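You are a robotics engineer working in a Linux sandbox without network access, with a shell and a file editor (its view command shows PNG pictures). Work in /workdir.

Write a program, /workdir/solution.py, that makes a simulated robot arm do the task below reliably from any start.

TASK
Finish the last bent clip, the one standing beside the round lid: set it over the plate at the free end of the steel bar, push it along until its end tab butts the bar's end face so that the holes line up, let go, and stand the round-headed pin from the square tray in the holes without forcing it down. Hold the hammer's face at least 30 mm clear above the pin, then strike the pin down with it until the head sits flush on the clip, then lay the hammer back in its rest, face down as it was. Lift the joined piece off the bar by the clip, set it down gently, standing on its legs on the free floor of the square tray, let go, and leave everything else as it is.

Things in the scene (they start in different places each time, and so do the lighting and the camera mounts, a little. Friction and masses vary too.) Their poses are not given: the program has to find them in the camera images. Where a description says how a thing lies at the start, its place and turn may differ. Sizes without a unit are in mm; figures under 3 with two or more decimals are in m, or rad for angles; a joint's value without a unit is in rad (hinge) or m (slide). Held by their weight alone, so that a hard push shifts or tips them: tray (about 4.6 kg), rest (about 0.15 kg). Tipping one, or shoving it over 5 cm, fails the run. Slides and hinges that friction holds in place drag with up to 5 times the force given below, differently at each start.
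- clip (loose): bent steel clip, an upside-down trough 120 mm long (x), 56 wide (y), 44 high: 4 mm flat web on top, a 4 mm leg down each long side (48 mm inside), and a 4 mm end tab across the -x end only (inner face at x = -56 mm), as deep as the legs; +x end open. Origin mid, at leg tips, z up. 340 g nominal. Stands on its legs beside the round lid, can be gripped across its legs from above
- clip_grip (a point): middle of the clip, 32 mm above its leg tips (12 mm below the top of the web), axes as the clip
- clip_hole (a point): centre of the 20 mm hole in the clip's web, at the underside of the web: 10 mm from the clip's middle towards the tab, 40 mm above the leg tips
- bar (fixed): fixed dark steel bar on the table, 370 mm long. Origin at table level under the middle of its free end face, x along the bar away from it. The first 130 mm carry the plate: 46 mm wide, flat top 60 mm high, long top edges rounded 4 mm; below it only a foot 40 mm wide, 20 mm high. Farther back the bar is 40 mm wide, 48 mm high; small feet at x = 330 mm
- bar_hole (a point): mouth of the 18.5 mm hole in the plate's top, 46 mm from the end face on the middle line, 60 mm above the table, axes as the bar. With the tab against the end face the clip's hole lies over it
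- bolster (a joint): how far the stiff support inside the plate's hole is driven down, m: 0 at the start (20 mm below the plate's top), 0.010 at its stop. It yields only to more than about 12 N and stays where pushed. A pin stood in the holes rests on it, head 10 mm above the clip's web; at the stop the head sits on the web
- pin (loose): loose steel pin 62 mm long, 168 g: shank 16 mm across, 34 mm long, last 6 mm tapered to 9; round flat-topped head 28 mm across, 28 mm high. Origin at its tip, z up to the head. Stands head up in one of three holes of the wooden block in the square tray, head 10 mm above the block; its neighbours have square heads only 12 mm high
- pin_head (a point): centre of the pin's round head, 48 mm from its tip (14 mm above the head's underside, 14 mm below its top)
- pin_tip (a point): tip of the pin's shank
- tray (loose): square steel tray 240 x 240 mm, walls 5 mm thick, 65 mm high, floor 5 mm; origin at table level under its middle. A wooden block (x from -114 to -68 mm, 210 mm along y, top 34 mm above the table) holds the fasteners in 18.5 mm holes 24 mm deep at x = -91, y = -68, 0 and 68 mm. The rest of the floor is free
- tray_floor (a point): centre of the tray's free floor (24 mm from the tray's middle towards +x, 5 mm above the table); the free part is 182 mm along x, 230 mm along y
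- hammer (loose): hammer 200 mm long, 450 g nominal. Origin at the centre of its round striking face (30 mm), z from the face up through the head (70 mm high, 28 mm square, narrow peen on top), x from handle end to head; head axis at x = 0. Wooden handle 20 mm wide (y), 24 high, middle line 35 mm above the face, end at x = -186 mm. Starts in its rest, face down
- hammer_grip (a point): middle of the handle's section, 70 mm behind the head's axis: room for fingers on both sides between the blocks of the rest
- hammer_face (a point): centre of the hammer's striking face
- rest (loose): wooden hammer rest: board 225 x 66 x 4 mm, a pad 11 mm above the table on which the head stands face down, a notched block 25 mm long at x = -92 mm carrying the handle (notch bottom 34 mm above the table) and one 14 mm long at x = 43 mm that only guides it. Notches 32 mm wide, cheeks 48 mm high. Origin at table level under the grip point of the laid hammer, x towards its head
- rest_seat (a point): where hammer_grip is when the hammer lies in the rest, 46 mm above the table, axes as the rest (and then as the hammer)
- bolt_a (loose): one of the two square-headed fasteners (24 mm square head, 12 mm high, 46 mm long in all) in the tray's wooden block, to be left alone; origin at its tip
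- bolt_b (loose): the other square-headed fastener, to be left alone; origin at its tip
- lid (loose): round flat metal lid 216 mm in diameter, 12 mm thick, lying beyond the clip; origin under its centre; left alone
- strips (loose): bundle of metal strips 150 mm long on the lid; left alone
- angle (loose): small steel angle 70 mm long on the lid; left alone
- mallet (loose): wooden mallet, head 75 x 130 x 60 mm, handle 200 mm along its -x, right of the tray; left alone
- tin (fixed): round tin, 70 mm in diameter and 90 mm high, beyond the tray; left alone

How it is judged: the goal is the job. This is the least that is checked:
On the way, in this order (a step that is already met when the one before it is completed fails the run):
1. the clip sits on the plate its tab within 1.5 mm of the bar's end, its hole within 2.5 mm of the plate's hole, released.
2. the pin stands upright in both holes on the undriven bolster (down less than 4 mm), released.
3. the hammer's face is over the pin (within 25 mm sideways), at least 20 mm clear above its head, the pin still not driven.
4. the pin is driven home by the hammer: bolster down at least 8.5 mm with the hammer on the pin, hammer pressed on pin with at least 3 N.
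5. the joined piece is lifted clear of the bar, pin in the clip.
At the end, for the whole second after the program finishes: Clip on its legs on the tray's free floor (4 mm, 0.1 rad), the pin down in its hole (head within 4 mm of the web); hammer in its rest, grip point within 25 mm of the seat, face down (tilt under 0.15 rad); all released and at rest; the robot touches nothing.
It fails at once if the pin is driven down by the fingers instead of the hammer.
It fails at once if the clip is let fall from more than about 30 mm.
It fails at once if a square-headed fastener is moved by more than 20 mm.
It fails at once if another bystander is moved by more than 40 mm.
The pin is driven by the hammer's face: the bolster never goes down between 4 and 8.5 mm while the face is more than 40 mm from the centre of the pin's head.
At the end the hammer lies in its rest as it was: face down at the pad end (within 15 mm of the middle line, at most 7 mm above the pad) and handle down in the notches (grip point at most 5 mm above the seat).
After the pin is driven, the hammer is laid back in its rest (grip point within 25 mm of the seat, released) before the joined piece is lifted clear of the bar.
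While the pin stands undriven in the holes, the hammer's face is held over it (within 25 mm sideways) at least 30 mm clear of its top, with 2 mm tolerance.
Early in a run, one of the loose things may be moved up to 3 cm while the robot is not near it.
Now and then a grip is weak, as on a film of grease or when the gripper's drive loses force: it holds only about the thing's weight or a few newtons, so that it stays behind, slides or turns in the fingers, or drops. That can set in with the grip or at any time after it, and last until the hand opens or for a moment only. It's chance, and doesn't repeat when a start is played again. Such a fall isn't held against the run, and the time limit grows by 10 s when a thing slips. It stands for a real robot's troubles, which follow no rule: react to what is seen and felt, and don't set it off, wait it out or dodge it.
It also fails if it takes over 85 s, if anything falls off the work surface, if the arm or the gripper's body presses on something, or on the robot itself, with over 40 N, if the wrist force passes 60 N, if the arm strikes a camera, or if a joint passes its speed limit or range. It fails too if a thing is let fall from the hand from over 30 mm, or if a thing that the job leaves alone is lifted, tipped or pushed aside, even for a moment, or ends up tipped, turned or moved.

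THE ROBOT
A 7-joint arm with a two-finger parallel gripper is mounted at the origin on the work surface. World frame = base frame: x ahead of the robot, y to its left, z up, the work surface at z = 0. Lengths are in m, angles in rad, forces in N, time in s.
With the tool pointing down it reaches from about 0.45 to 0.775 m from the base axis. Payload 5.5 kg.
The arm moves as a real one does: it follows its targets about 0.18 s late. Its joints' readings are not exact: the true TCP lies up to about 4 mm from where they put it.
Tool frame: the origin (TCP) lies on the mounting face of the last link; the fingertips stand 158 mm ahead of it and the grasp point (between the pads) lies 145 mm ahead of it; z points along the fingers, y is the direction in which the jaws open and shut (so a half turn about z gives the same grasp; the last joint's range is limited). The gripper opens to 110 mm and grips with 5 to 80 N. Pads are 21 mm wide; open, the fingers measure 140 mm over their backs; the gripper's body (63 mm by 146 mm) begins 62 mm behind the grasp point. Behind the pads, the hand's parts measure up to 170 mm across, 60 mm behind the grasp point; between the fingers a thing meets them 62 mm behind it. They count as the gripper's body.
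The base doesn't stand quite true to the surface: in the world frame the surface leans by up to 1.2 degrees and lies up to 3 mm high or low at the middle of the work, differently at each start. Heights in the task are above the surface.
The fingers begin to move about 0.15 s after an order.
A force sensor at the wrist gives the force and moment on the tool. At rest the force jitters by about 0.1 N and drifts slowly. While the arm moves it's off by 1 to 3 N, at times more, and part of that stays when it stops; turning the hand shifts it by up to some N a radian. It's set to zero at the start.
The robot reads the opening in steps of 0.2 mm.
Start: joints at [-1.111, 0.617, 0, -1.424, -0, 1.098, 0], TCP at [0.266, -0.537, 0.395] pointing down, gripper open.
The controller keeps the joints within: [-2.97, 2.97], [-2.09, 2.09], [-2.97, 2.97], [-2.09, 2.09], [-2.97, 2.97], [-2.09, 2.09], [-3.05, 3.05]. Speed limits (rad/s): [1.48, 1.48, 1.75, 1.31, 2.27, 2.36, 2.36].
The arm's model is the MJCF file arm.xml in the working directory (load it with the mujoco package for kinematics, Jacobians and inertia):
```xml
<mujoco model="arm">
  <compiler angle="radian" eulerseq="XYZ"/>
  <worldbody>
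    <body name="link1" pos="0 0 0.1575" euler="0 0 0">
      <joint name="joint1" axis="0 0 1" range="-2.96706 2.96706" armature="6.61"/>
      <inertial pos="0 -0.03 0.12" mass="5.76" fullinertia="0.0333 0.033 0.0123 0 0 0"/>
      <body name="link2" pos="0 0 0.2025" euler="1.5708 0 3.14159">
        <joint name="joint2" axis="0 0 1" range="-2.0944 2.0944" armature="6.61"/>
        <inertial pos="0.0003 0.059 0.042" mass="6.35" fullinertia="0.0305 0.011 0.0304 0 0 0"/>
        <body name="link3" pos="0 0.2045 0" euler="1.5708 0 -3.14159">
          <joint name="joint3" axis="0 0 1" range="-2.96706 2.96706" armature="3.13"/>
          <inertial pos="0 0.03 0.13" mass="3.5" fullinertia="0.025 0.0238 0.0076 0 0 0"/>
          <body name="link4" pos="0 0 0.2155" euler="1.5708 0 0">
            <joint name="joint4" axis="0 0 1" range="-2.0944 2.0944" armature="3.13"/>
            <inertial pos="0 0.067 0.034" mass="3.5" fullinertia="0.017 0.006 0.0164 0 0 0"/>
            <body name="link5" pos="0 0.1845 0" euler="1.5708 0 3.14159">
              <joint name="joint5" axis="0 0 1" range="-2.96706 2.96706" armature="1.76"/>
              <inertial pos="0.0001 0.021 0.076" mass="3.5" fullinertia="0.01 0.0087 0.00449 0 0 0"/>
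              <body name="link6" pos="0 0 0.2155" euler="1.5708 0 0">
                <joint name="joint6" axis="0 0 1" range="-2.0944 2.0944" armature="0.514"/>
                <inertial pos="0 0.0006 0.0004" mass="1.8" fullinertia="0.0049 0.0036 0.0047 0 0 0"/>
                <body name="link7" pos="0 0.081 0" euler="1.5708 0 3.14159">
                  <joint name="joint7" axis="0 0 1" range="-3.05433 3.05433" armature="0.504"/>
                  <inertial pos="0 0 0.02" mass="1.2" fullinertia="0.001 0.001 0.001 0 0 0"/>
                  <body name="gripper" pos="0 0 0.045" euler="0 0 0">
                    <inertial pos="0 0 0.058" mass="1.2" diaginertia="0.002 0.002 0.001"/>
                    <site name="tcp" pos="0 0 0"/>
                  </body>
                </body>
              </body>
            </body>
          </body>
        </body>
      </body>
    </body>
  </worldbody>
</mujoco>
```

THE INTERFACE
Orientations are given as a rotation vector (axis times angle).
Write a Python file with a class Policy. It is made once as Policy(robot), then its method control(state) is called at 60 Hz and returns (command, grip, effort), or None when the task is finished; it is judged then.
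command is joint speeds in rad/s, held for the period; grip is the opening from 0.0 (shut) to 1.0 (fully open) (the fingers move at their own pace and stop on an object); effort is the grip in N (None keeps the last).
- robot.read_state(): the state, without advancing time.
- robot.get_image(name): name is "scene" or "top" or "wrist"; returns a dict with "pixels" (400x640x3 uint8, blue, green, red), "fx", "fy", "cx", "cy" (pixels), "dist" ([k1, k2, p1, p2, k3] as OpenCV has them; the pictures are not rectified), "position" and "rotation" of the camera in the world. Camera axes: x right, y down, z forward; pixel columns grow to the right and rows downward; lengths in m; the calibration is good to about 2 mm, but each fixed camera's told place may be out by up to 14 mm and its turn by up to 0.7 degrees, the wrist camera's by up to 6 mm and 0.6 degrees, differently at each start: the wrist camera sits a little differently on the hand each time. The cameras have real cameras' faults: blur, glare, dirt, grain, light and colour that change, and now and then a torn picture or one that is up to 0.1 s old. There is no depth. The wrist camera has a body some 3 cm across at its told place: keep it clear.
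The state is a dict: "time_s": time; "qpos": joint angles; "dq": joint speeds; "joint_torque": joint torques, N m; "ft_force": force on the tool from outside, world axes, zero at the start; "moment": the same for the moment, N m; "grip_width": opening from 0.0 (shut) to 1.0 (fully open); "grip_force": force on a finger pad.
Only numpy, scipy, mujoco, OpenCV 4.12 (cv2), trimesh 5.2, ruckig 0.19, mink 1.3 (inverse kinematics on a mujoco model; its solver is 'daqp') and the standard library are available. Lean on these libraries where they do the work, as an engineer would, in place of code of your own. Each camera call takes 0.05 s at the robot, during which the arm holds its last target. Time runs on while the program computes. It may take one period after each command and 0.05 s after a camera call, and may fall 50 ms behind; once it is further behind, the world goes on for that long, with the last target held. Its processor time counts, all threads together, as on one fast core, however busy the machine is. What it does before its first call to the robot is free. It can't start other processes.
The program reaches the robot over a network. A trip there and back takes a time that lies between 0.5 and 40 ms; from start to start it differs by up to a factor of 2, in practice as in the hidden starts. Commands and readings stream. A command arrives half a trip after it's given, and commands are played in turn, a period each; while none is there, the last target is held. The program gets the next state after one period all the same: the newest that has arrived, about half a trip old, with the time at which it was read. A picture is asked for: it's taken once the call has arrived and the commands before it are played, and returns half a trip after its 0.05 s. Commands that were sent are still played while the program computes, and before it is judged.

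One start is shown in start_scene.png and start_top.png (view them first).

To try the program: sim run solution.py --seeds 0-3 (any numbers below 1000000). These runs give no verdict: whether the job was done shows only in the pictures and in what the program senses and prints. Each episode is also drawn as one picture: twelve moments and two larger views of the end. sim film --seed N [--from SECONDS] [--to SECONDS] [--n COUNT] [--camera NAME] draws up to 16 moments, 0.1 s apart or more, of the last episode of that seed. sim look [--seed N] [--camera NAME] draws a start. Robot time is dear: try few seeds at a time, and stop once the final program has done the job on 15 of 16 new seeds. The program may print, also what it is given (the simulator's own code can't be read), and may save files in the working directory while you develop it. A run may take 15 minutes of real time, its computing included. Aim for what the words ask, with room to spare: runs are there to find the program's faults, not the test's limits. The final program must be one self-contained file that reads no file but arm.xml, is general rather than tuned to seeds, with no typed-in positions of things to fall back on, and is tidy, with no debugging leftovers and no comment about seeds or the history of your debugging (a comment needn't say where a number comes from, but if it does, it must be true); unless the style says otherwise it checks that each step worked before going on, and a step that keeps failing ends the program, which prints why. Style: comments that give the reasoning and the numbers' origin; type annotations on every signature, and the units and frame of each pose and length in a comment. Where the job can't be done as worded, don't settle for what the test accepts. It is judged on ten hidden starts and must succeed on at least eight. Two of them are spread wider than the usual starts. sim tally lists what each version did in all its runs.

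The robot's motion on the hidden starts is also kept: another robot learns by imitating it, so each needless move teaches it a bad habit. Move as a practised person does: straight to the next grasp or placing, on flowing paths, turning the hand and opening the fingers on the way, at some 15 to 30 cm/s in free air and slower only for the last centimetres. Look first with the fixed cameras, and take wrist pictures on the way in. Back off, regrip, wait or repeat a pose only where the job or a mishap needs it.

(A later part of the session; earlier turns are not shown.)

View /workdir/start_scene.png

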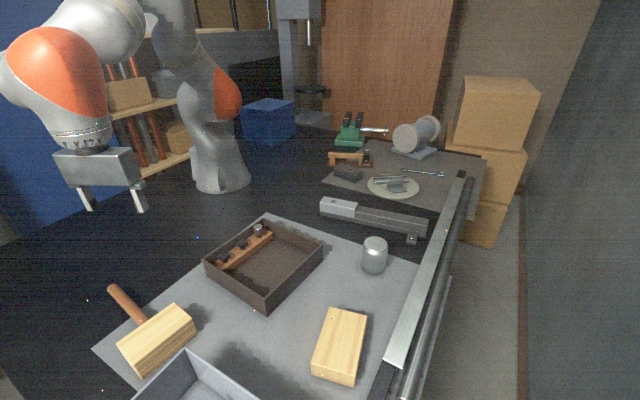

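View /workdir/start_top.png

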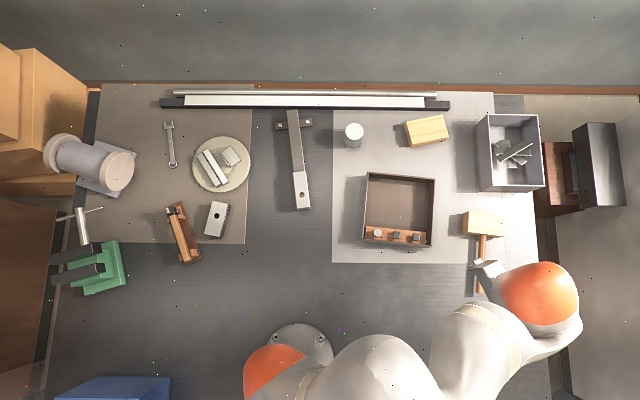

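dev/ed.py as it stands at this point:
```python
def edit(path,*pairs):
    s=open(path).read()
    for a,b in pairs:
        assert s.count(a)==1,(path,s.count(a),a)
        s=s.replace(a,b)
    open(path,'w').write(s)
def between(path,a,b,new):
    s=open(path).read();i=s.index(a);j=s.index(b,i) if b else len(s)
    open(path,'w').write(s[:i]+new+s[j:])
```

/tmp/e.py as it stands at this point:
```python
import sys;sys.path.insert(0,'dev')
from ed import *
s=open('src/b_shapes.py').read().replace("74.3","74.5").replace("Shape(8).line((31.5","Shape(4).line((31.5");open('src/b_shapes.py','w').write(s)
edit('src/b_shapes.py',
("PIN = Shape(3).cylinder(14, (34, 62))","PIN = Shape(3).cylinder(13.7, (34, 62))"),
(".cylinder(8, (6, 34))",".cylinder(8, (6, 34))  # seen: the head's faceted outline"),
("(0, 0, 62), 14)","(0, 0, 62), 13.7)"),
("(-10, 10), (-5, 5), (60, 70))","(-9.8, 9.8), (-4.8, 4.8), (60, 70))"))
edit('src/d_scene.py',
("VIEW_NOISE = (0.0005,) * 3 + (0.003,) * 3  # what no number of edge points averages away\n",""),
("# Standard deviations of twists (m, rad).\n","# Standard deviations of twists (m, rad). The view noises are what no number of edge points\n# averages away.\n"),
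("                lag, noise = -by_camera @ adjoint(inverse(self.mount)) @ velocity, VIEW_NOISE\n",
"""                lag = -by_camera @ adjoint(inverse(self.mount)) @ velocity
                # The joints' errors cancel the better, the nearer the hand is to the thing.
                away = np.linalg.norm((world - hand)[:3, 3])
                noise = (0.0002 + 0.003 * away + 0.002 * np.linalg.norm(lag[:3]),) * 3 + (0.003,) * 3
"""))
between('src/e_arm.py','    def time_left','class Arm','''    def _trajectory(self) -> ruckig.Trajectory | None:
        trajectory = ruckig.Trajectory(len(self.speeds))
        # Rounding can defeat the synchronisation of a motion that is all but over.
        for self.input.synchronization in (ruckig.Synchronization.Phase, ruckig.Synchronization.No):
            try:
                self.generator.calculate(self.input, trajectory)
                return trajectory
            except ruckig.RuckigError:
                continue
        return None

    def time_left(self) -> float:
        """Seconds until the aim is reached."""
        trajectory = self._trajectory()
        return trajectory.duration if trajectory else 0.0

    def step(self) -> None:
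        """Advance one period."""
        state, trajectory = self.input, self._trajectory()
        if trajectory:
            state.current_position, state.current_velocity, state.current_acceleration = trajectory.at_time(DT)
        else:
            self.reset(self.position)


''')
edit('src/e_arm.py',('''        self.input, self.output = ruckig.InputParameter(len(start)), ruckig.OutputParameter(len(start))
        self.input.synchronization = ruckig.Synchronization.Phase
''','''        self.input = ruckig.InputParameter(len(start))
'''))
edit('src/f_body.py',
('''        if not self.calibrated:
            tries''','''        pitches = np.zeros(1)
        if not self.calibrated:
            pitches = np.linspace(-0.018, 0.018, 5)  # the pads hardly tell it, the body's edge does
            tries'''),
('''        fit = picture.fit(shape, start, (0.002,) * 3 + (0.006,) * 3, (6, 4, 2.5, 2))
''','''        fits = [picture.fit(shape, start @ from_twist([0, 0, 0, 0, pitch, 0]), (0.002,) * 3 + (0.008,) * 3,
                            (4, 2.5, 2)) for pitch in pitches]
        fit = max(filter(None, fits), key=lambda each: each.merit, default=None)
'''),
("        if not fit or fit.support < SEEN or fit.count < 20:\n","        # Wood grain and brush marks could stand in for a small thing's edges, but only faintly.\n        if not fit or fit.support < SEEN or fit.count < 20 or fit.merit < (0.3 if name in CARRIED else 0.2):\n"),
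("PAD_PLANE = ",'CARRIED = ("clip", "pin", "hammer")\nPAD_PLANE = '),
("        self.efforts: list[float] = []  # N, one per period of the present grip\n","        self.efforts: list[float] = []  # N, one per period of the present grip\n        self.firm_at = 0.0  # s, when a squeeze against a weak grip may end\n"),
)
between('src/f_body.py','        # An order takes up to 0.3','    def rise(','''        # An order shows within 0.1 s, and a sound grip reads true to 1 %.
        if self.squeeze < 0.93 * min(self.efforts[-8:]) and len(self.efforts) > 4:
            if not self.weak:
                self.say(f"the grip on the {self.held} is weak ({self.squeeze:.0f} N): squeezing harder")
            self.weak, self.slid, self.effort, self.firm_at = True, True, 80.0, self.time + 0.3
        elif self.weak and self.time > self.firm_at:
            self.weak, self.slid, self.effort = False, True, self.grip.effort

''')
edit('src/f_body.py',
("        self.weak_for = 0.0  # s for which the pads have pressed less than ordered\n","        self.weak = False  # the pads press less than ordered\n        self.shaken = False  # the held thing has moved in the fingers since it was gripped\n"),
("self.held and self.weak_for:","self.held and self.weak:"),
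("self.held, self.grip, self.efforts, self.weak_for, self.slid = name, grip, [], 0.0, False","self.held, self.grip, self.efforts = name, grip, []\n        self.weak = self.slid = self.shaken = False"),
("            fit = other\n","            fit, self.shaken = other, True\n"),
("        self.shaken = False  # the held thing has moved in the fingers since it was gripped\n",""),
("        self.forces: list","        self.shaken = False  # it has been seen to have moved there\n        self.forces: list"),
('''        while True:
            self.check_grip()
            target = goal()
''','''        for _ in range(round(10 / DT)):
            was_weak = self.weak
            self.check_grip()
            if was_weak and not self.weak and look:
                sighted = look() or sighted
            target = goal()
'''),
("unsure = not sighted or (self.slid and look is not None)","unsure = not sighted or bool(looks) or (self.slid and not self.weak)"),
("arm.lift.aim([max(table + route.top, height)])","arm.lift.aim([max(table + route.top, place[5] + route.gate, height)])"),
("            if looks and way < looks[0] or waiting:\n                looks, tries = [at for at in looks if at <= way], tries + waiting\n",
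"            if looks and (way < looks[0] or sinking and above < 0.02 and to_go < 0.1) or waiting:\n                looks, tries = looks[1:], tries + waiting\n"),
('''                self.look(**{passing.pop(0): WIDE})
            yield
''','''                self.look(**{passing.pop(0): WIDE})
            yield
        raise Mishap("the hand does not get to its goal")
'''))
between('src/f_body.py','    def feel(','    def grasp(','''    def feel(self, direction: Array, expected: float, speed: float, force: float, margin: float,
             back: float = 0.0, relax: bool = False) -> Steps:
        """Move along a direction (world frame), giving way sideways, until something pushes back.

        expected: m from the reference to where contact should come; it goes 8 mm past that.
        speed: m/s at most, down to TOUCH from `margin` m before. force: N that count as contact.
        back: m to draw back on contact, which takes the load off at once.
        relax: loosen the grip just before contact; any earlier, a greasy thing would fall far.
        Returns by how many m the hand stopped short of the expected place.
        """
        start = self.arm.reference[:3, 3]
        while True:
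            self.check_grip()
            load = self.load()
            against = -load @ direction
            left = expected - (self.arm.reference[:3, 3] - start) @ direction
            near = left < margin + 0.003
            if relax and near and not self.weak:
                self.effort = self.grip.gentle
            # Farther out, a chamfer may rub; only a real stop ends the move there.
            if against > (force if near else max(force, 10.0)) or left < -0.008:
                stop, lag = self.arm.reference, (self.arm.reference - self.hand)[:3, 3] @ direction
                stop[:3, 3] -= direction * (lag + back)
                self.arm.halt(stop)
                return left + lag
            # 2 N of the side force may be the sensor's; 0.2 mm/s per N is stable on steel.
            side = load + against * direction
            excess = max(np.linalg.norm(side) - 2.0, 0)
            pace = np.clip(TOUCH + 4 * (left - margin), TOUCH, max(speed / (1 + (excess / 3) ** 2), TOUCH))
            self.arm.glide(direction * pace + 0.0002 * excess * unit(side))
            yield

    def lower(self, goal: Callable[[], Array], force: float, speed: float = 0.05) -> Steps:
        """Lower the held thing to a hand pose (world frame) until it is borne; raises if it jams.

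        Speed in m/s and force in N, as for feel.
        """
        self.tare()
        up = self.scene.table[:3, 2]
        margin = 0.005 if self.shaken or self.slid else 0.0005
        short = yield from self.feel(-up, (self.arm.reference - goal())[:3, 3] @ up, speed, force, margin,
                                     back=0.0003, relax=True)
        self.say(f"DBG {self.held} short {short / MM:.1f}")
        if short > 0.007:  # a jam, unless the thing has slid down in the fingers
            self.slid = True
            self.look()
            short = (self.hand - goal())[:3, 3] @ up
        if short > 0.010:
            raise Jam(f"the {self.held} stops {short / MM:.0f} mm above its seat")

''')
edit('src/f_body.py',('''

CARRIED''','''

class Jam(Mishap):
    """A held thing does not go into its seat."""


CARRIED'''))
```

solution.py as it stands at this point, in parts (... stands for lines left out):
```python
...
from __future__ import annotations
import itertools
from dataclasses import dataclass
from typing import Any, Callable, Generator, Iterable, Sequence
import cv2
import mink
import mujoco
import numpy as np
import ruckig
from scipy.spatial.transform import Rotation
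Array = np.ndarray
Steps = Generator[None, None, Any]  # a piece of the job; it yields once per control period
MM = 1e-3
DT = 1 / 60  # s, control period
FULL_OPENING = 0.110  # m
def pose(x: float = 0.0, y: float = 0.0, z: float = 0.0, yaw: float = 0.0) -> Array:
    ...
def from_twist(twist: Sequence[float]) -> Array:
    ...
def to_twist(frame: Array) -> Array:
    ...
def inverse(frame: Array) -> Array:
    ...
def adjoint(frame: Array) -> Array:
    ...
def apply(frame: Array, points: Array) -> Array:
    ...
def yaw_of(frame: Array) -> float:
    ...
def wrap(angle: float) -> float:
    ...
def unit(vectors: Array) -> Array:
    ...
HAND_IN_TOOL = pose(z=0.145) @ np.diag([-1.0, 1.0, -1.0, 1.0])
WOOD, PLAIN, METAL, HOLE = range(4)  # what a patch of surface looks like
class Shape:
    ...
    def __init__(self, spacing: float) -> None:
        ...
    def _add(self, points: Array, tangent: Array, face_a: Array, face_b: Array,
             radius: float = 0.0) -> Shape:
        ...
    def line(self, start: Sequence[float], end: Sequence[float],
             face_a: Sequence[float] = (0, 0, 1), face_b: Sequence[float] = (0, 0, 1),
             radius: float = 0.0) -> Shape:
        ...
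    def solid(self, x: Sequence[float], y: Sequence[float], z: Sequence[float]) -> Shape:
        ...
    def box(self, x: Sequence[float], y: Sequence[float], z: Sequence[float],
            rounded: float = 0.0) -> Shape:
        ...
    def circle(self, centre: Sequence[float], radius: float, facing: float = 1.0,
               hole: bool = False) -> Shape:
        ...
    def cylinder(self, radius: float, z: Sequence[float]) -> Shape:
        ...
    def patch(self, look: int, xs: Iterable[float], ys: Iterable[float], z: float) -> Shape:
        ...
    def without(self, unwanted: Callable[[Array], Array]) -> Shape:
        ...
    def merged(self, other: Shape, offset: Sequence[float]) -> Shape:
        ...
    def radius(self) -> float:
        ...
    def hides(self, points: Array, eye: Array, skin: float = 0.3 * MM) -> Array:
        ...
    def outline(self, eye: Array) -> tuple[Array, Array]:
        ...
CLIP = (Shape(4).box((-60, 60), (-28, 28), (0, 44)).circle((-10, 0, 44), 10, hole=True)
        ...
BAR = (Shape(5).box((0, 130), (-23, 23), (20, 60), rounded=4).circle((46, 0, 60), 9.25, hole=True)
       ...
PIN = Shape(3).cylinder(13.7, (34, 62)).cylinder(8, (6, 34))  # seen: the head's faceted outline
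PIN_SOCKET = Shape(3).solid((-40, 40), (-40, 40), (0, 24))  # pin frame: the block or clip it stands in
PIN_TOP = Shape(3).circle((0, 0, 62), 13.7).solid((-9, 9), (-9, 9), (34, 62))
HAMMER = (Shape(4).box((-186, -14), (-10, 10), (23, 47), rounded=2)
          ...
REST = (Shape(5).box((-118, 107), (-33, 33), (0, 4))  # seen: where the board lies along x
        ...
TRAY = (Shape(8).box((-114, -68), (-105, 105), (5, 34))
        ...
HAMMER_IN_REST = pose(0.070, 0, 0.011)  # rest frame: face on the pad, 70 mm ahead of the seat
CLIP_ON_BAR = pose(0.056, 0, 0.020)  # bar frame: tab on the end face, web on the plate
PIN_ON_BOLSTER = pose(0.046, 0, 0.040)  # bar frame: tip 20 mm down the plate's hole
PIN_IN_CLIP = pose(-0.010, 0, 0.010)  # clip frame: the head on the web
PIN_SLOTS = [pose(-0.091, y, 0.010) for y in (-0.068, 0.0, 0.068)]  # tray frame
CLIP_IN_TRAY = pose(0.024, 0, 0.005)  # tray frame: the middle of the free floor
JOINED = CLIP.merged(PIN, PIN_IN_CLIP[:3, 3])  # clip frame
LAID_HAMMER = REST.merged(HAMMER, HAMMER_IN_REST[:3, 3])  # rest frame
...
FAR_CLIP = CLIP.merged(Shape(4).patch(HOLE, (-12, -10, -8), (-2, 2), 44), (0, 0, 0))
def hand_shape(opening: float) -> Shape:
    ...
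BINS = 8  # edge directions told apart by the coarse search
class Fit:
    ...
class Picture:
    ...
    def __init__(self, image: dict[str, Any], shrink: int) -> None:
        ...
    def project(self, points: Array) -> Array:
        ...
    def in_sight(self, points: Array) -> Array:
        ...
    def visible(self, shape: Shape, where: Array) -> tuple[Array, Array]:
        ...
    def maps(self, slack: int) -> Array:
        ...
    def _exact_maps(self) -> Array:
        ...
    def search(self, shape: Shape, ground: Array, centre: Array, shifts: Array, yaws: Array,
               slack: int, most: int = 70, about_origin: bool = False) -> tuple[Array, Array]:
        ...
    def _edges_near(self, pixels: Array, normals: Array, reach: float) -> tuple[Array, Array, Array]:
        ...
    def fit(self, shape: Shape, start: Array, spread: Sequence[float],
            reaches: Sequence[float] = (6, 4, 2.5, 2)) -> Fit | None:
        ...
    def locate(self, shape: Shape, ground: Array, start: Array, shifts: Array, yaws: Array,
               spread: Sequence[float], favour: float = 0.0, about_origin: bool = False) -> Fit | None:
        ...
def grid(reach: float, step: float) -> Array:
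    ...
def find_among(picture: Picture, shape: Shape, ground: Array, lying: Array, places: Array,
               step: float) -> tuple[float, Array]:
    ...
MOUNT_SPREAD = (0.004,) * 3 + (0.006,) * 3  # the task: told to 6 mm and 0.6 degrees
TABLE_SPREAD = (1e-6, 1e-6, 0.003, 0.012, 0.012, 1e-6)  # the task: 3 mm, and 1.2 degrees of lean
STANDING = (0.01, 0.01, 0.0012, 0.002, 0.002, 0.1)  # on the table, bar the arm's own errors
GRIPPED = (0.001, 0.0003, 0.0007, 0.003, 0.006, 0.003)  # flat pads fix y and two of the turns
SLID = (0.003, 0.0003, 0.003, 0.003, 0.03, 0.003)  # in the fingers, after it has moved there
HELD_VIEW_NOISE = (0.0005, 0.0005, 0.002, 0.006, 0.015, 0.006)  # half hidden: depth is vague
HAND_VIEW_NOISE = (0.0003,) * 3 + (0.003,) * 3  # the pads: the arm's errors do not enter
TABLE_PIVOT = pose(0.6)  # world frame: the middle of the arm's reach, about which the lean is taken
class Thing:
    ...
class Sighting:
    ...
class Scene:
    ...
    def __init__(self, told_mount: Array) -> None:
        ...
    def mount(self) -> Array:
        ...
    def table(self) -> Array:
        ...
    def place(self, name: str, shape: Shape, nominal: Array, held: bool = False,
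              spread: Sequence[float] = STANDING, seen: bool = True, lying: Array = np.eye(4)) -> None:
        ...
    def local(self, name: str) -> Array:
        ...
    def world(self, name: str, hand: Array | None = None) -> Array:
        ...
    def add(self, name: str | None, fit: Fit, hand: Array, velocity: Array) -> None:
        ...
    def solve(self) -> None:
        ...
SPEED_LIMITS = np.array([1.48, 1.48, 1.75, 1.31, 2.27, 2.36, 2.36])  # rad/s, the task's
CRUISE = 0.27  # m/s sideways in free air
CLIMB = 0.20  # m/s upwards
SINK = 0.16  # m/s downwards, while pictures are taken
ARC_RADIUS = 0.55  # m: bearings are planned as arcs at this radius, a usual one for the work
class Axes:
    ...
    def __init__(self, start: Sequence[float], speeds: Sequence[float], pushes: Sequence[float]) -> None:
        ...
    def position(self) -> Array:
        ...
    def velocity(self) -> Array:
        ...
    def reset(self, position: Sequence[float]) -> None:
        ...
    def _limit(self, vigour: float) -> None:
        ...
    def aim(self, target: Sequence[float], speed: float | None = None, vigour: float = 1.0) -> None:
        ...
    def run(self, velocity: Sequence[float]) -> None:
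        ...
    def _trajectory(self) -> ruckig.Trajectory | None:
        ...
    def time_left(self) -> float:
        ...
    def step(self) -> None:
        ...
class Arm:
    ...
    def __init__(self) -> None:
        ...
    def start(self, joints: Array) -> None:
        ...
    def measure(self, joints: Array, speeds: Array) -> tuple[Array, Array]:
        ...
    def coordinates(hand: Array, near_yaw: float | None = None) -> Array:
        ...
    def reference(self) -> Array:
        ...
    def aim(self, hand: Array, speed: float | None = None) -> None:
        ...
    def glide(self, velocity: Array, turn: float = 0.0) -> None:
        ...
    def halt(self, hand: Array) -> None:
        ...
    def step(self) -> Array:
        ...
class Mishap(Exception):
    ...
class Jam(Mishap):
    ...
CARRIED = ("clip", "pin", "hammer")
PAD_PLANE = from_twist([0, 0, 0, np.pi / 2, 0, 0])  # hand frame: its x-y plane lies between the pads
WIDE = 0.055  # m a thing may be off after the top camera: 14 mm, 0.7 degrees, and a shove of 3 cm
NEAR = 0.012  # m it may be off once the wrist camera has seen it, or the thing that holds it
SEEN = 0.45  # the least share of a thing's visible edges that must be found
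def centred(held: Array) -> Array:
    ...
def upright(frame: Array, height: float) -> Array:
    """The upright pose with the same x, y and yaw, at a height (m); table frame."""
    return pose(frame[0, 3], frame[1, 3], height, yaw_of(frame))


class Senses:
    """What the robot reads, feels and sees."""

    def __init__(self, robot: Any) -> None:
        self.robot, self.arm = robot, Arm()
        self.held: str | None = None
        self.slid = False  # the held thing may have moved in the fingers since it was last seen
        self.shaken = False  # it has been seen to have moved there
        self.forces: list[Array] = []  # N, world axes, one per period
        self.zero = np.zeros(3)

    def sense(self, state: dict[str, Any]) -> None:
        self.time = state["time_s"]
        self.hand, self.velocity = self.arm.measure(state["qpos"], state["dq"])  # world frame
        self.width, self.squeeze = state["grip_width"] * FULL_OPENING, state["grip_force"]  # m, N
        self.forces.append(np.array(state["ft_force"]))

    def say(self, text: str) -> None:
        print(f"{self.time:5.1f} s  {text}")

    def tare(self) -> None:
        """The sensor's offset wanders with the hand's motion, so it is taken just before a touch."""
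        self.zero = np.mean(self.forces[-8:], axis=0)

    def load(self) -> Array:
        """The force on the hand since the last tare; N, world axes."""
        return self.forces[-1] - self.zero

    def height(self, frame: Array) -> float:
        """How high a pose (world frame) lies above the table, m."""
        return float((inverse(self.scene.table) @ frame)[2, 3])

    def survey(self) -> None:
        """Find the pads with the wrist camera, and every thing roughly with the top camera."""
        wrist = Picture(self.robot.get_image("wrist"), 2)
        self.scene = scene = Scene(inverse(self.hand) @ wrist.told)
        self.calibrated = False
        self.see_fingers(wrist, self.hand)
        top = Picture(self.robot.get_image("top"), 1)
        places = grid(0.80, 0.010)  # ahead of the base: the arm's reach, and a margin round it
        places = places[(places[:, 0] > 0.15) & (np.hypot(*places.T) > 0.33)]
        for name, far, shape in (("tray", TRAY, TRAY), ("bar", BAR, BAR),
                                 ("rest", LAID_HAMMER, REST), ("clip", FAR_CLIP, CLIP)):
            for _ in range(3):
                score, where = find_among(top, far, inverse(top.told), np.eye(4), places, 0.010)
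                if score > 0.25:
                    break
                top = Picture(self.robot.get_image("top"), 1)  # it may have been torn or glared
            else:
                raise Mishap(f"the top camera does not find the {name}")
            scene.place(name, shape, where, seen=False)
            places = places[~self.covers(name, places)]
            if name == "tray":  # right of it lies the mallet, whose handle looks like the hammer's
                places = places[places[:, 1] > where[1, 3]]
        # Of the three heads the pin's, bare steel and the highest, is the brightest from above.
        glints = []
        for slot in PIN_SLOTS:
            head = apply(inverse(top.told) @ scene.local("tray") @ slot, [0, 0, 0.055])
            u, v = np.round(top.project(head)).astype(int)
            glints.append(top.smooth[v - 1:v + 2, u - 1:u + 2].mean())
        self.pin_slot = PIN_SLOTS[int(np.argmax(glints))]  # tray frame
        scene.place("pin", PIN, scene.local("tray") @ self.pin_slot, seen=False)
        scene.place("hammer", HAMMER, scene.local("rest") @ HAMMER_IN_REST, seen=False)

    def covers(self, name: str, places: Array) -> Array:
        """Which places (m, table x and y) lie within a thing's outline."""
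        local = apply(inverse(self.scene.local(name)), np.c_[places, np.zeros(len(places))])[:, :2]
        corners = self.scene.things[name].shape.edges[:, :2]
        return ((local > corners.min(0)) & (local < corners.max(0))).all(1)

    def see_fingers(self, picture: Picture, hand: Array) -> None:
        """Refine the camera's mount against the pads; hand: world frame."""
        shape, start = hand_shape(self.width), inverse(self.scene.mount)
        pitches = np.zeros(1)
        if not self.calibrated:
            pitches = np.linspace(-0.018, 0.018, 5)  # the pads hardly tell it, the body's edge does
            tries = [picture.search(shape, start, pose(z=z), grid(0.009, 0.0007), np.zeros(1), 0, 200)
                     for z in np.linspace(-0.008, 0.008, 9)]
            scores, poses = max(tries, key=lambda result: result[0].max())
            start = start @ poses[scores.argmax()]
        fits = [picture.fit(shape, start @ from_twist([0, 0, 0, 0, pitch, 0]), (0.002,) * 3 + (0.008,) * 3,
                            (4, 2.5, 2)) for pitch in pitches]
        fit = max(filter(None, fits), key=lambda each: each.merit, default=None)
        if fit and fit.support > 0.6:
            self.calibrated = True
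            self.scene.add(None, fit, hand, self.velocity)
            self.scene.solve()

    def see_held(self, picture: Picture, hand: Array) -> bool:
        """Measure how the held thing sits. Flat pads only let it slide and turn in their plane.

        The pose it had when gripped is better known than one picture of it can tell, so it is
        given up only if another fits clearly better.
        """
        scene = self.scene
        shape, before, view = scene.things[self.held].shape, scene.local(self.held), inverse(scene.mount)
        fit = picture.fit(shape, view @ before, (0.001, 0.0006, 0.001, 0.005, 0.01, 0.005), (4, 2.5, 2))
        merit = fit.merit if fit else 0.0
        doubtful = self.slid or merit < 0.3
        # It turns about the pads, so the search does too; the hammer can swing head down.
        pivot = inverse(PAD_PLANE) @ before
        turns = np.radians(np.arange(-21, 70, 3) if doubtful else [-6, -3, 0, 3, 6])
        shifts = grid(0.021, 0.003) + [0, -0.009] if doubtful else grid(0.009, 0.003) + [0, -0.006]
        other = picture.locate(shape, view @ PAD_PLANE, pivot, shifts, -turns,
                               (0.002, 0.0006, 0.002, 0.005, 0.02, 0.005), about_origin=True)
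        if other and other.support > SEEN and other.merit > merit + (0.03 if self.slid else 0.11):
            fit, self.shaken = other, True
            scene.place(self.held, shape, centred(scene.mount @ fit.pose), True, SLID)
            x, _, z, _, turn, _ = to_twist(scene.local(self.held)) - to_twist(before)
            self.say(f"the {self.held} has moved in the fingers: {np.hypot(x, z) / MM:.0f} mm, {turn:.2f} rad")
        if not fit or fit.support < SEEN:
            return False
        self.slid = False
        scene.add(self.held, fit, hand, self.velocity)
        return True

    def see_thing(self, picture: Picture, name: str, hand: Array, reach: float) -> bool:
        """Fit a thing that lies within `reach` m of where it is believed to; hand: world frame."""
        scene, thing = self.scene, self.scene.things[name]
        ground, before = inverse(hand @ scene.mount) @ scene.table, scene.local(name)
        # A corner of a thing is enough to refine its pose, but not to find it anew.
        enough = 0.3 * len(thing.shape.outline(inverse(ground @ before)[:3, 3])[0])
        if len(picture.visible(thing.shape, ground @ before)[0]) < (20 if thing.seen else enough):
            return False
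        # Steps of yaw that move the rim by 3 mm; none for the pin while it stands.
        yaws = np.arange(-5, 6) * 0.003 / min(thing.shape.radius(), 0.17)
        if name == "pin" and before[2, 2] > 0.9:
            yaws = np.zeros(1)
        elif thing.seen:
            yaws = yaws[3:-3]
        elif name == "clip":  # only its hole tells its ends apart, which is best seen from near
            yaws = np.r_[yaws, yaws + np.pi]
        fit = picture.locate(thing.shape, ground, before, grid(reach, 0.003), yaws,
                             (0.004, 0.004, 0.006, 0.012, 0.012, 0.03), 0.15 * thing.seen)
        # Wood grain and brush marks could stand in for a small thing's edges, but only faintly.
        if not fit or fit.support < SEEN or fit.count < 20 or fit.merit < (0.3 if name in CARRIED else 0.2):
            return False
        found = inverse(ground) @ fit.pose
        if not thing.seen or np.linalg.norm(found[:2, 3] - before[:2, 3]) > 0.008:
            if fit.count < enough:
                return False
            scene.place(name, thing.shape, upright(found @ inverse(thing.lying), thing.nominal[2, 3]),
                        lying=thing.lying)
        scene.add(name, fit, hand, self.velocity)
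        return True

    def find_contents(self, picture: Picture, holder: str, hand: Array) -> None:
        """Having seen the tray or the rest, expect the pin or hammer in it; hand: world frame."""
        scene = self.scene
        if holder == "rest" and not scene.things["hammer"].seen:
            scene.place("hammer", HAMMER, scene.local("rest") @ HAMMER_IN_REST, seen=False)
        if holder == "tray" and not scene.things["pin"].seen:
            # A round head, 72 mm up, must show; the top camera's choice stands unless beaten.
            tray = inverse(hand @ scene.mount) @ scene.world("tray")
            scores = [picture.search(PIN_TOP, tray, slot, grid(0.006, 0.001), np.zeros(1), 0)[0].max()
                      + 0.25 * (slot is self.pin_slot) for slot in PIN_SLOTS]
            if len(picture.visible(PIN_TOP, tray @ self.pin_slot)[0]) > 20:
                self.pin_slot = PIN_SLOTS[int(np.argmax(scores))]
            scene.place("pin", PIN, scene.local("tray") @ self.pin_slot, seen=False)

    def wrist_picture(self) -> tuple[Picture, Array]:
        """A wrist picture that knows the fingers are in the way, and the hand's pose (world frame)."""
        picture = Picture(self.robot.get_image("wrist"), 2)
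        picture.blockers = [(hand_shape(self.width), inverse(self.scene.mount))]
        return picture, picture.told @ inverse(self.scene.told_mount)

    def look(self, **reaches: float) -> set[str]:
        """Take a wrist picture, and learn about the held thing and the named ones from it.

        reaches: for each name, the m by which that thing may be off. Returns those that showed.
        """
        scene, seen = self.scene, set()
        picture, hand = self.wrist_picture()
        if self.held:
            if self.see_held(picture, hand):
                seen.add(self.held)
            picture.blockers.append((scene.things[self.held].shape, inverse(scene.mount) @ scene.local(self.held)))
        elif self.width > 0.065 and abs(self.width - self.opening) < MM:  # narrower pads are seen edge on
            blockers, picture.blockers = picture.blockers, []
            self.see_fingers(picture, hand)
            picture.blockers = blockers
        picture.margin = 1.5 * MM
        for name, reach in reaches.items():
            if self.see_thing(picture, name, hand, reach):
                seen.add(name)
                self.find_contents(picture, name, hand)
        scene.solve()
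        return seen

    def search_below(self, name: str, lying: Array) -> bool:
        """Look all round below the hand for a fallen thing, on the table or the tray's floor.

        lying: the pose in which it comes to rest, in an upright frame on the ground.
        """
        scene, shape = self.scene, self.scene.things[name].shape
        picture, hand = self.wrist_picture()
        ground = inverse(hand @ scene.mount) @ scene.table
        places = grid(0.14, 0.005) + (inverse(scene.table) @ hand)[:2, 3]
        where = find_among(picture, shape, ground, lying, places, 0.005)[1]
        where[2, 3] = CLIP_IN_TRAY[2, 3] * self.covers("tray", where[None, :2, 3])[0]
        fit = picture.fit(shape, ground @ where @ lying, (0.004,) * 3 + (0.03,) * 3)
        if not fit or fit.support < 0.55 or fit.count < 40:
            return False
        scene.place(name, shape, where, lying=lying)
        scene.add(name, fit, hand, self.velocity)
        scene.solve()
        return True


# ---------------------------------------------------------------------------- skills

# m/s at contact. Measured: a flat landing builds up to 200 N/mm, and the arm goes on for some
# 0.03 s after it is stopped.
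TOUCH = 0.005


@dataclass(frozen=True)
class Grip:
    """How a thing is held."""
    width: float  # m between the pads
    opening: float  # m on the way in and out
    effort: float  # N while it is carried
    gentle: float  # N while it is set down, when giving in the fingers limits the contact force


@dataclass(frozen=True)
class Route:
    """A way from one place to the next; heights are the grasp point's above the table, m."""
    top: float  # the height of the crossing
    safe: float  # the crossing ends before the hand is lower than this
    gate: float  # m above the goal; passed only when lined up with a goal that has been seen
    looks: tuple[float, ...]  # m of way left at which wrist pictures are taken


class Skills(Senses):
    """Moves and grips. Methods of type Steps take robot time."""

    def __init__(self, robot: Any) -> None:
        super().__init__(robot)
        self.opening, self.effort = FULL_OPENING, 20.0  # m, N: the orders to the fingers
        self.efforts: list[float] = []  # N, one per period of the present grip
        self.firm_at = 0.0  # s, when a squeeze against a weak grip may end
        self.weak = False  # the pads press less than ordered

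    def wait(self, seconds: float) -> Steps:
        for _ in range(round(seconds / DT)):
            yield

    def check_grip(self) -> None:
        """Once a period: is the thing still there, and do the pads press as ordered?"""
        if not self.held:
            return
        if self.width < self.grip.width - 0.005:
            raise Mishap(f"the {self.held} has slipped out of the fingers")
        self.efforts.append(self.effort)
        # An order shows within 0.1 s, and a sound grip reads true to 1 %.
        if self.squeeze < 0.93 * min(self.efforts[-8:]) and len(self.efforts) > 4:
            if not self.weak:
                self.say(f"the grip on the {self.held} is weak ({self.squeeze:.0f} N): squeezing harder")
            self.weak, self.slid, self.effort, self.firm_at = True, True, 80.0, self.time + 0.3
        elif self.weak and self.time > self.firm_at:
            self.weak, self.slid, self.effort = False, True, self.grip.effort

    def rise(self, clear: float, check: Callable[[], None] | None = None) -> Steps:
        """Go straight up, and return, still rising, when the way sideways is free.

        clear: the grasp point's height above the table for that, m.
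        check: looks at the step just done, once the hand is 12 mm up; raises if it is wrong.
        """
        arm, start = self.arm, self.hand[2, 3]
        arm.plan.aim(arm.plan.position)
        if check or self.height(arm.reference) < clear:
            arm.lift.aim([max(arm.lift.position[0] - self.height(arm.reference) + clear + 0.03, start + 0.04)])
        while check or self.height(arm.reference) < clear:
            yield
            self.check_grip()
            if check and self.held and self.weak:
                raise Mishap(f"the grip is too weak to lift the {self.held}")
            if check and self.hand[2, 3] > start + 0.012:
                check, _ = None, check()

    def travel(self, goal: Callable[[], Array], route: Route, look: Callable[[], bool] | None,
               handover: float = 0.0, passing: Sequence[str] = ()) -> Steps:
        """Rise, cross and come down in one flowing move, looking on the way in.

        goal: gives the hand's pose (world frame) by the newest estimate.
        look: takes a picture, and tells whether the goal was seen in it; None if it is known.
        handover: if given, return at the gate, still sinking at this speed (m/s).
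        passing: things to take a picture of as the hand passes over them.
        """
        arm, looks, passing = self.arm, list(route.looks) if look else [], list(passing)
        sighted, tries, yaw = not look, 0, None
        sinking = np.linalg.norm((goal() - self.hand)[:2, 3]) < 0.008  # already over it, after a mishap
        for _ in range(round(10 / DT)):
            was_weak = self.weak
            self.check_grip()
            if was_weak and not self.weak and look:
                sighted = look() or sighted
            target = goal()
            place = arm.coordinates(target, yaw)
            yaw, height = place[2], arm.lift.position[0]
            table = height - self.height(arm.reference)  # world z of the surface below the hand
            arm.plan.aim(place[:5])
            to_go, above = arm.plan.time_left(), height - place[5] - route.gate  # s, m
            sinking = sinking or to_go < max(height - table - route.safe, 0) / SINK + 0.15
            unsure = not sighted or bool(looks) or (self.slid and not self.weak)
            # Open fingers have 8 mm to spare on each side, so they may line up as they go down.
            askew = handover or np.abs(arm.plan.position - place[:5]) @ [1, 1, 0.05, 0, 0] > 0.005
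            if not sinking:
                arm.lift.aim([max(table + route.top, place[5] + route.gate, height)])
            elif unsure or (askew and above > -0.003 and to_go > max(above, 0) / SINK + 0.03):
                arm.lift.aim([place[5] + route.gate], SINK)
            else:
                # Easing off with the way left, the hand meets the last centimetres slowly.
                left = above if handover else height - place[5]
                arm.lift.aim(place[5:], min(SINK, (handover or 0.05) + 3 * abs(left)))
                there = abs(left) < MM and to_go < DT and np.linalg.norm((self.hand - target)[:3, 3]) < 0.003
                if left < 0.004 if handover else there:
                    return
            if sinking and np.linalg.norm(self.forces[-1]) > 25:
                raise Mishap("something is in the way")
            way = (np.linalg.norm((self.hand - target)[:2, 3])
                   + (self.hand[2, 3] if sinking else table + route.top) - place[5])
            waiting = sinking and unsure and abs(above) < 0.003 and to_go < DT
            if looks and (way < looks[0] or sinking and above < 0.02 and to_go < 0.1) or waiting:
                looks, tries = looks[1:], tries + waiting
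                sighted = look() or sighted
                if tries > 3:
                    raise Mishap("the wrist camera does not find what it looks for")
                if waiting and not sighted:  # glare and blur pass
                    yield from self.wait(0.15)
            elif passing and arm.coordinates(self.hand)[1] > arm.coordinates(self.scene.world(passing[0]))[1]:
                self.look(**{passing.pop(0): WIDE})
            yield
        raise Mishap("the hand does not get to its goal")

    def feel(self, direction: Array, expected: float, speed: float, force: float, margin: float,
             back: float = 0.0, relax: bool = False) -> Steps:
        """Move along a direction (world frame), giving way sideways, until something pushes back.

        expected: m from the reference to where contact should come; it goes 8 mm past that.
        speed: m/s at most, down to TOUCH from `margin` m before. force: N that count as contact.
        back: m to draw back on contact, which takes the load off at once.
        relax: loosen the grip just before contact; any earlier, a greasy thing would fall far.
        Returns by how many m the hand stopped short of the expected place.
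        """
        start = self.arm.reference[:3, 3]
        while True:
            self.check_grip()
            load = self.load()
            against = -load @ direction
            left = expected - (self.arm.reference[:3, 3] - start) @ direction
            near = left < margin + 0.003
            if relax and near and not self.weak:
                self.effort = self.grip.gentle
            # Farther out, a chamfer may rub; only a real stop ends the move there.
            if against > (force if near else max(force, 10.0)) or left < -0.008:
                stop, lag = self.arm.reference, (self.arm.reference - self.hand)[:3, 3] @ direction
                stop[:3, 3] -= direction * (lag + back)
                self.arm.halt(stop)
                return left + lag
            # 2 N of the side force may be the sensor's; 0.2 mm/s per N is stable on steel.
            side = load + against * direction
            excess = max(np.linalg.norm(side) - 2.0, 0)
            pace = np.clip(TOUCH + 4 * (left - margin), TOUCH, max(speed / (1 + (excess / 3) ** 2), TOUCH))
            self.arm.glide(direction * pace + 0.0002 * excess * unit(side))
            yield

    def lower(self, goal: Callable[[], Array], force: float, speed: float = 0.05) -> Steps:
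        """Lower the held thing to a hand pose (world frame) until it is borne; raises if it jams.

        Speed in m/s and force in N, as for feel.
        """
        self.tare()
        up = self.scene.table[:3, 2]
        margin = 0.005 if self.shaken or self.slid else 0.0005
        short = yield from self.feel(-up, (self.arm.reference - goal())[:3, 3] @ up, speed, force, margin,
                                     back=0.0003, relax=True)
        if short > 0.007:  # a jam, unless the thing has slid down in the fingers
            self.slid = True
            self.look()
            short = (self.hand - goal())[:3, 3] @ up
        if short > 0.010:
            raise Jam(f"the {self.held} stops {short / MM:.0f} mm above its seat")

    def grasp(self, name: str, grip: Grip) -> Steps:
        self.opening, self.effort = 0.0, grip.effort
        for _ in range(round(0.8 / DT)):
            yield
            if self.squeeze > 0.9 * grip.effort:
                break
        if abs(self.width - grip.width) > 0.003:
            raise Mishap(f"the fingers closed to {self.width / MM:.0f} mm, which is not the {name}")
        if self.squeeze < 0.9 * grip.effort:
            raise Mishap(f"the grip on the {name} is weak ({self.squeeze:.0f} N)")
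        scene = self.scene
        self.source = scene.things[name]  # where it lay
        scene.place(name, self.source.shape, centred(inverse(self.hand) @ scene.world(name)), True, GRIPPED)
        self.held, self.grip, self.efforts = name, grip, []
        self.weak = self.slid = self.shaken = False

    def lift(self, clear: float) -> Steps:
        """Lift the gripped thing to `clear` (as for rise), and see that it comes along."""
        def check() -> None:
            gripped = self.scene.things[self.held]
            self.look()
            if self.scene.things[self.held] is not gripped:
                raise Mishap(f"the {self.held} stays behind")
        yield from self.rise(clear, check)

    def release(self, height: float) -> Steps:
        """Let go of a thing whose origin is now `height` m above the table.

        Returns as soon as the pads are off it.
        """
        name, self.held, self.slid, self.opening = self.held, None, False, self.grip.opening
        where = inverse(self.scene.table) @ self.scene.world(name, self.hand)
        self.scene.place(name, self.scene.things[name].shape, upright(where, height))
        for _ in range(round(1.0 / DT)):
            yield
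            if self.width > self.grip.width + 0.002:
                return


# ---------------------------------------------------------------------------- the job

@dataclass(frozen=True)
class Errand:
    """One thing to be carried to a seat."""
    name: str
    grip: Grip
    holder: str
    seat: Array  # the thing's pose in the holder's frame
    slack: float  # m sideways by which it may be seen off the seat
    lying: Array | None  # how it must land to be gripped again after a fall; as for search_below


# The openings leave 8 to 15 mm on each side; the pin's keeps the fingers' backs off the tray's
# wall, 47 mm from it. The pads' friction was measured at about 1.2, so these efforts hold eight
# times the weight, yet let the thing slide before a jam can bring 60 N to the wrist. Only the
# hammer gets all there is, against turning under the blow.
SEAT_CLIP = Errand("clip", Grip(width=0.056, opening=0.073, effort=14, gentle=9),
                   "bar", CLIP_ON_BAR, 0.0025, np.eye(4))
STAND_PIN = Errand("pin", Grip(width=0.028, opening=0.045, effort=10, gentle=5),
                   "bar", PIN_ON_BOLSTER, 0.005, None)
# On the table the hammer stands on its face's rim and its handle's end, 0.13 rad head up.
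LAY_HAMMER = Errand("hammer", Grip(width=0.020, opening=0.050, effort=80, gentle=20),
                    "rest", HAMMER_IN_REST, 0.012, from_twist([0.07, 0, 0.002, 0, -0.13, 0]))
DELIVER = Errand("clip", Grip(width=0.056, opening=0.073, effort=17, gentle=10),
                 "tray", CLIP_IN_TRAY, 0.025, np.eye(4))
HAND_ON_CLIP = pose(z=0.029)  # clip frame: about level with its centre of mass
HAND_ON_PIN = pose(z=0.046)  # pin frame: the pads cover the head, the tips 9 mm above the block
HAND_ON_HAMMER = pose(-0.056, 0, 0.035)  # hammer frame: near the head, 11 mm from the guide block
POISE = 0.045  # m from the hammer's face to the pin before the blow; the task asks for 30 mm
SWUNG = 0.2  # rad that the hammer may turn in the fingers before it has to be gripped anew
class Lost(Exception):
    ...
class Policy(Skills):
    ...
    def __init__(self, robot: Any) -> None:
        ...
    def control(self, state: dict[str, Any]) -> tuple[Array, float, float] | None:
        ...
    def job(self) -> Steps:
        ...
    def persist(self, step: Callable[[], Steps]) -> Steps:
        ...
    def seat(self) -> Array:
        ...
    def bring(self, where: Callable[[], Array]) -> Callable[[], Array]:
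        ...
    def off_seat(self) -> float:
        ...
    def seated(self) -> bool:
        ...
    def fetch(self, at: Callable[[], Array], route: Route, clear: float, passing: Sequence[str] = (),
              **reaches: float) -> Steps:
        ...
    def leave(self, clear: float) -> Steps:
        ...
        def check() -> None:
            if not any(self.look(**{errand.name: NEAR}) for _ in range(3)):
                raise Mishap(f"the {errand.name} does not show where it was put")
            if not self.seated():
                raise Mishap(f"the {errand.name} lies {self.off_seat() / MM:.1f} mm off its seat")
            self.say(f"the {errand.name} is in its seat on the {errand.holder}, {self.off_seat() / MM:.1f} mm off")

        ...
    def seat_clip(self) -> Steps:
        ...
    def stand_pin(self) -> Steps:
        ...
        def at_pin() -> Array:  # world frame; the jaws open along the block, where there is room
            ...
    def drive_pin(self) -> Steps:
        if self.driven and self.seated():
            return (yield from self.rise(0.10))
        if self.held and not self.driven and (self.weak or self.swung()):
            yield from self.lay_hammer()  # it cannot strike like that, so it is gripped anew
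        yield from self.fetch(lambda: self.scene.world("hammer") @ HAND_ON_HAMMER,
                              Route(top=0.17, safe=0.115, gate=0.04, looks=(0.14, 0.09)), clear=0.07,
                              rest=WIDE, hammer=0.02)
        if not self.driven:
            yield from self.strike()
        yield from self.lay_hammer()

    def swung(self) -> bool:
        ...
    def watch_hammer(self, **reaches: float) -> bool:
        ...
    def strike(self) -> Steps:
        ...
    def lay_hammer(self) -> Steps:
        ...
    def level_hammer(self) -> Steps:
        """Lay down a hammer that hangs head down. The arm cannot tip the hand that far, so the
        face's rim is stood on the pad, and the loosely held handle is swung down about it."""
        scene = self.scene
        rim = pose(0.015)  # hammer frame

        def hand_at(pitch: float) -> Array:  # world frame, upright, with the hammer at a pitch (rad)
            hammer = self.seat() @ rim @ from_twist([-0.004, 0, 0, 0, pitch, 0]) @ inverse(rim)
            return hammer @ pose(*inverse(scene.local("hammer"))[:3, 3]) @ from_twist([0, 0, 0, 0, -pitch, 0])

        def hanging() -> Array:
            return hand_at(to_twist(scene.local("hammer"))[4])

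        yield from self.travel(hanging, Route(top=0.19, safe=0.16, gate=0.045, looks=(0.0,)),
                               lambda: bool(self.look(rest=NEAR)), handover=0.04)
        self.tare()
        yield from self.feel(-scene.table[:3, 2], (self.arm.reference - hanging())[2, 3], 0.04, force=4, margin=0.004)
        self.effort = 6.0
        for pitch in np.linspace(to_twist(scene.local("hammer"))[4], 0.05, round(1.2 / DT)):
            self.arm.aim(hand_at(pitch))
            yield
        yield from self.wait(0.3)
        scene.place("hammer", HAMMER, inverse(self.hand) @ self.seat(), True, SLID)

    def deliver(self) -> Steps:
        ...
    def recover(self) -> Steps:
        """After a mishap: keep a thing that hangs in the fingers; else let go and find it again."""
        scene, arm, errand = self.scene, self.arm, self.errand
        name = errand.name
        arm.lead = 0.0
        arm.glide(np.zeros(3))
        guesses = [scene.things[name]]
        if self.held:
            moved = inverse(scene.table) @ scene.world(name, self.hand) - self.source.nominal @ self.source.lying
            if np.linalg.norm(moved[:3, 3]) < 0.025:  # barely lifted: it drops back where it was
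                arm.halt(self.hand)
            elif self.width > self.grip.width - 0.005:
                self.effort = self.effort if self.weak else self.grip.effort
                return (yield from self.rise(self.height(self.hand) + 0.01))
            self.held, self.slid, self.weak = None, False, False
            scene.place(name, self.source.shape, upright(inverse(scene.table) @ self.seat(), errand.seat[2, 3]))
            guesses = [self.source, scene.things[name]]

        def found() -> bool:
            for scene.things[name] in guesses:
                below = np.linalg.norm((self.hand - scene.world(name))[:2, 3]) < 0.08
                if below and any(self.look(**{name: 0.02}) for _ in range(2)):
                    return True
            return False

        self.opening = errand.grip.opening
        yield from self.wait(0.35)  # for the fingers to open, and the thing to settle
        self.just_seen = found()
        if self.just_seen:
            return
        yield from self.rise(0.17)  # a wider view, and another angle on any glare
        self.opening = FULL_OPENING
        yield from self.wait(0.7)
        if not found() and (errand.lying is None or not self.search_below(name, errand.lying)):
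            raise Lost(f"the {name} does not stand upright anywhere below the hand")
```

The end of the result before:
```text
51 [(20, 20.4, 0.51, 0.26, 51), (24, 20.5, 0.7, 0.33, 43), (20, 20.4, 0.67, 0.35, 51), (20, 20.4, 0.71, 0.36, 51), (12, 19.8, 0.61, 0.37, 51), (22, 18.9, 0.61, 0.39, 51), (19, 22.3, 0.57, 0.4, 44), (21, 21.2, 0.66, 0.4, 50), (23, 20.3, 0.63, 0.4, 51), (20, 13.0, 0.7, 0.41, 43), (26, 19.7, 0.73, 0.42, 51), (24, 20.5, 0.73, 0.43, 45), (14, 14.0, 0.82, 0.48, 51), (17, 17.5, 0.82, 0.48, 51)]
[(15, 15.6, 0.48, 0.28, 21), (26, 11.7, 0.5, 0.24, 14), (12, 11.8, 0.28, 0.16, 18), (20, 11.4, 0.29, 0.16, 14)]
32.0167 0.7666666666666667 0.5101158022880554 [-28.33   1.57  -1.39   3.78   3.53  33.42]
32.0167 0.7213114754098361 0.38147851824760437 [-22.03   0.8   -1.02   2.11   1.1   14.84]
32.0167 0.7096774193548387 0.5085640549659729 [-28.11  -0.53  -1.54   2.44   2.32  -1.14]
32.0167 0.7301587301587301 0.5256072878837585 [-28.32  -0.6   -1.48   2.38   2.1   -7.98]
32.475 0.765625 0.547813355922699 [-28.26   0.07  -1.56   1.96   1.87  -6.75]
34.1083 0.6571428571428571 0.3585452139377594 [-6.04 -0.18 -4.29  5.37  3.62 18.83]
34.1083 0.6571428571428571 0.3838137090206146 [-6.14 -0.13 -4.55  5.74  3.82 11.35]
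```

```bash
cd /workdir && python - <<'E'
import sys; sys.path.insert(0,'dev')
from ed import *
edit('src/f_body.py',
("""        # A corner of a thing is enough""","""        if name == "pin":
            picture.blockers.append((PIN_SOCKET, ground @ before))
        # A corner of a thing is enough"""),
("""        # Steps of yaw that move the rim by 3 mm; none for the pin while it stands.
""","""        # Steps of yaw that move the rim by 3 mm; none for the round pin.
"""),
("""        if name == "pin" and before[2, 2] > 0.9:
""","""        if name == "pin":
"""))
edit('src/g_job.py',
("""    lying: Array | None""","""    stray: float  # m round its expected place in which it is looked for, once let go
    lying: Array | None"""),
("CLIP_ON_BAR, 0.0025, np.eye(4))","CLIP_ON_BAR, 0.0025, 0.02, np.eye(4))"),
("0.005, None)","0.005, 0.015, None)"),
("0.012, from_twist([0.07","0.012, 0.035, from_twist([0.07"),
("0.025, np.eye(4))","0.025, 0.02, np.eye(4))"),
("width=0.020, opening=0.050","width=0.020, opening=0.062"),
("self.look(**{errand.name: NEAR})","self.look(**{errand.name: errand.stray})"),
("self.look(**{name: 0.02})","self.look(**{name: errand.stray})"),
("rest=WIDE, hammer=0.02)","rest=WIDE, hammer=LAY_HAMMER.stray)"),
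("""        self.opening = errand.grip.opening
        yield from self.wait(0.35)""","""        self.opening = max(errand.grip.opening, self.width + 0.008 * (self.squeeze > 1))  # off whatever they touch
        yield from self.wait(0.35)"""),
("from_twist([-0.004, 0, 0, 0, pitch, 0])","from_twist([0, 0, 0, 0, pitch, 0])"),
("""        yield from self.feel(-scene.table[:3, 2], (self.arm.reference - hanging())[2, 3], 0.04, force=4, margin=0.004)
        self.effort = 6.0
        for pitch in np.linspace(to_twist(scene.local("hammer"))[4], 0.05, round(1.2 / DT)):
            self.arm.aim(hand_at(pitch))
            yield
""","""        short = yield from self.feel(-scene.table[:3, 2], (self.arm.reference - hanging())[2, 3], 0.04,
                                     force=3, margin=0.0)
        self.effort, start = 6.0, to_twist(scene.local("hammer"))[4]
        for share in np.linspace(1, 0, round(1.4 / DT)):
            # 2 mm low, the rim bears on the pad and does not skid; the pads' slip limits the force.
            self.arm.aim(pose(z=share * short - 0.002) @ hand_at(0.04 + share * (start - 0.04)))
            yield
"""))
E
cat > dev/f_any.py <<'E'
# fault injection; MODE is put in front by dev/fault.sh
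_Q=Policy
class Policy(_Q):
    fault=None
    def control(s,st):
        kind,name,when,dur=MODE
        if s.fault=='on' and kind=='grease':
            st=dict(st); st['grip_force']=s.effort
        o=super().control(st)
        if o is None: return o
        if s.fault is None and s.held==name and eval(when):
            s.fault='on'; s.t0=s.time; s.w0=s.width; s.say('FAULT on')
        if s.fault=='on':
            if not s.held or s.time>s.t0+dur: s.fault='done'
            elif kind=='open': return o[0],(s.w0+.003)/FULL_OPENING,o[2]
            else: return o[0],o[1],5.0
        return o
E
cat > dev/fault.sh <<'E'
cd /workdir; cat src/*.py > solution.py; f=dev/dbg_$1.py; (cat solution.py dev/hook.py; echo "MODE=$2"; cat dev/f_any.py) > $f; sim run $f --seeds $1 | grep -v drawn
E
bash dev/fault.sh 26 "('grease','hammer','s.height(s.hand)>.14',99)"; bash dev/fault.sh 27 "('grease','hammer','s.driven and s.height(s.hand)>.15',0.25)"; sim tally | tail -3
```

```text
seed 26: ran (49.9 s, 0.55 s of it while the program computed)
  peaks (forces smoothed over 0.04 s; joint_speed as a share of its limit): {'wrist_N': 28.95, 'joint_speed': 0.63}
  printed:
      9.8 s  DBG clip short 0.6
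     12.1 s  DBG clip short -7.0
     12.6 s  the clip is in its seat on the bar, 0.3 mm off
     19.9 s  DBG pin short -0.7
     20.5 s  the pin is in its seat on the bar, 0.6 mm off
     24.6 s  FAULT on
     25.6 s  the hammer has moved in the fingers: 84 mm, 1.16 rad
     25.6 s  the hammer has swung in the fingers
     29.9 s  DBG hammer short -3.2
     32.2 s  the hammer is in its seat on the rest, 8.1 mm off
     36.6 s  DBG hammer short 1.1
     36.6 s  the pin is home: it takes 24 N, 0.1 mm from where flush was expected
     40.0 s  DBG hammer short 0.4
     40.6 s  the hammer is in its seat on the rest, 0.3 mm off
     47.5 s  DBG clip short 0.3
     48.1 s  the clip is in its seat on the tray, 0.3 mm off
     48.1 s  done
    mount [ 1.3 -4.5 -1.1  7.4  5.4 -3.6] table [-3.9 -4.7  4.2]
    LOG 27
1 run
seed 27: ran (44.02 s, 0.92 s of it while the program computed)
  peaks (forces smoothed over 0.04 s; joint_speed as a share of its limit): {'wrist_N': 37.67, 'joint_speed': 0.58}
  printed:
     11.3 s  DBG clip short 0.2
     12.3 s  DBG clip short -0.0
     12.9 s  the clip is in its seat on the bar, 0.5 mm off
     20.5 s  DBG pin short 1.0
     21.1 s  the pin is in its seat on the bar, 0.4 mm off
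     27.3 s  DBG hammer short 0.6
     27.3 s  the pin is home: it takes 23 N, -0.3 mm from where flush was expected
     27.9 s  FAULT on
     29.1 s  the hammer has moved in the fingers: 83 mm, 1.18 rad
     29.1 s  the hammer has swung in the fingers
     32.8 s  DBG hammer short -2.2
     35.1 s  the hammer is in its seat on the rest, 5.0 mm off
     41.7 s  DBG clip short 2.8
     42.2 s  the clip is in its seat on the tray, 0.4 mm off
     42.2 s  done
    mount [-1.6 -0.9 -2.6 -7.8 -5.5  1.4] table [ 2.7 13.1 -6.5]
    LOG 28
1 run
version 10, dev/dbg_26.py: 1 runs, on seeds 26; peak wrist force 29 N, highest fall 1 mm, largest shift of a thing to be left alone 0 mm
version 11, dev/dbg_27.py: 1 runs, on seeds 27; peak wrist force 38 N, highest fall 1 mm, largest shift of a thing to be left alone 0 mm
The program as it stands hasn't run.
```

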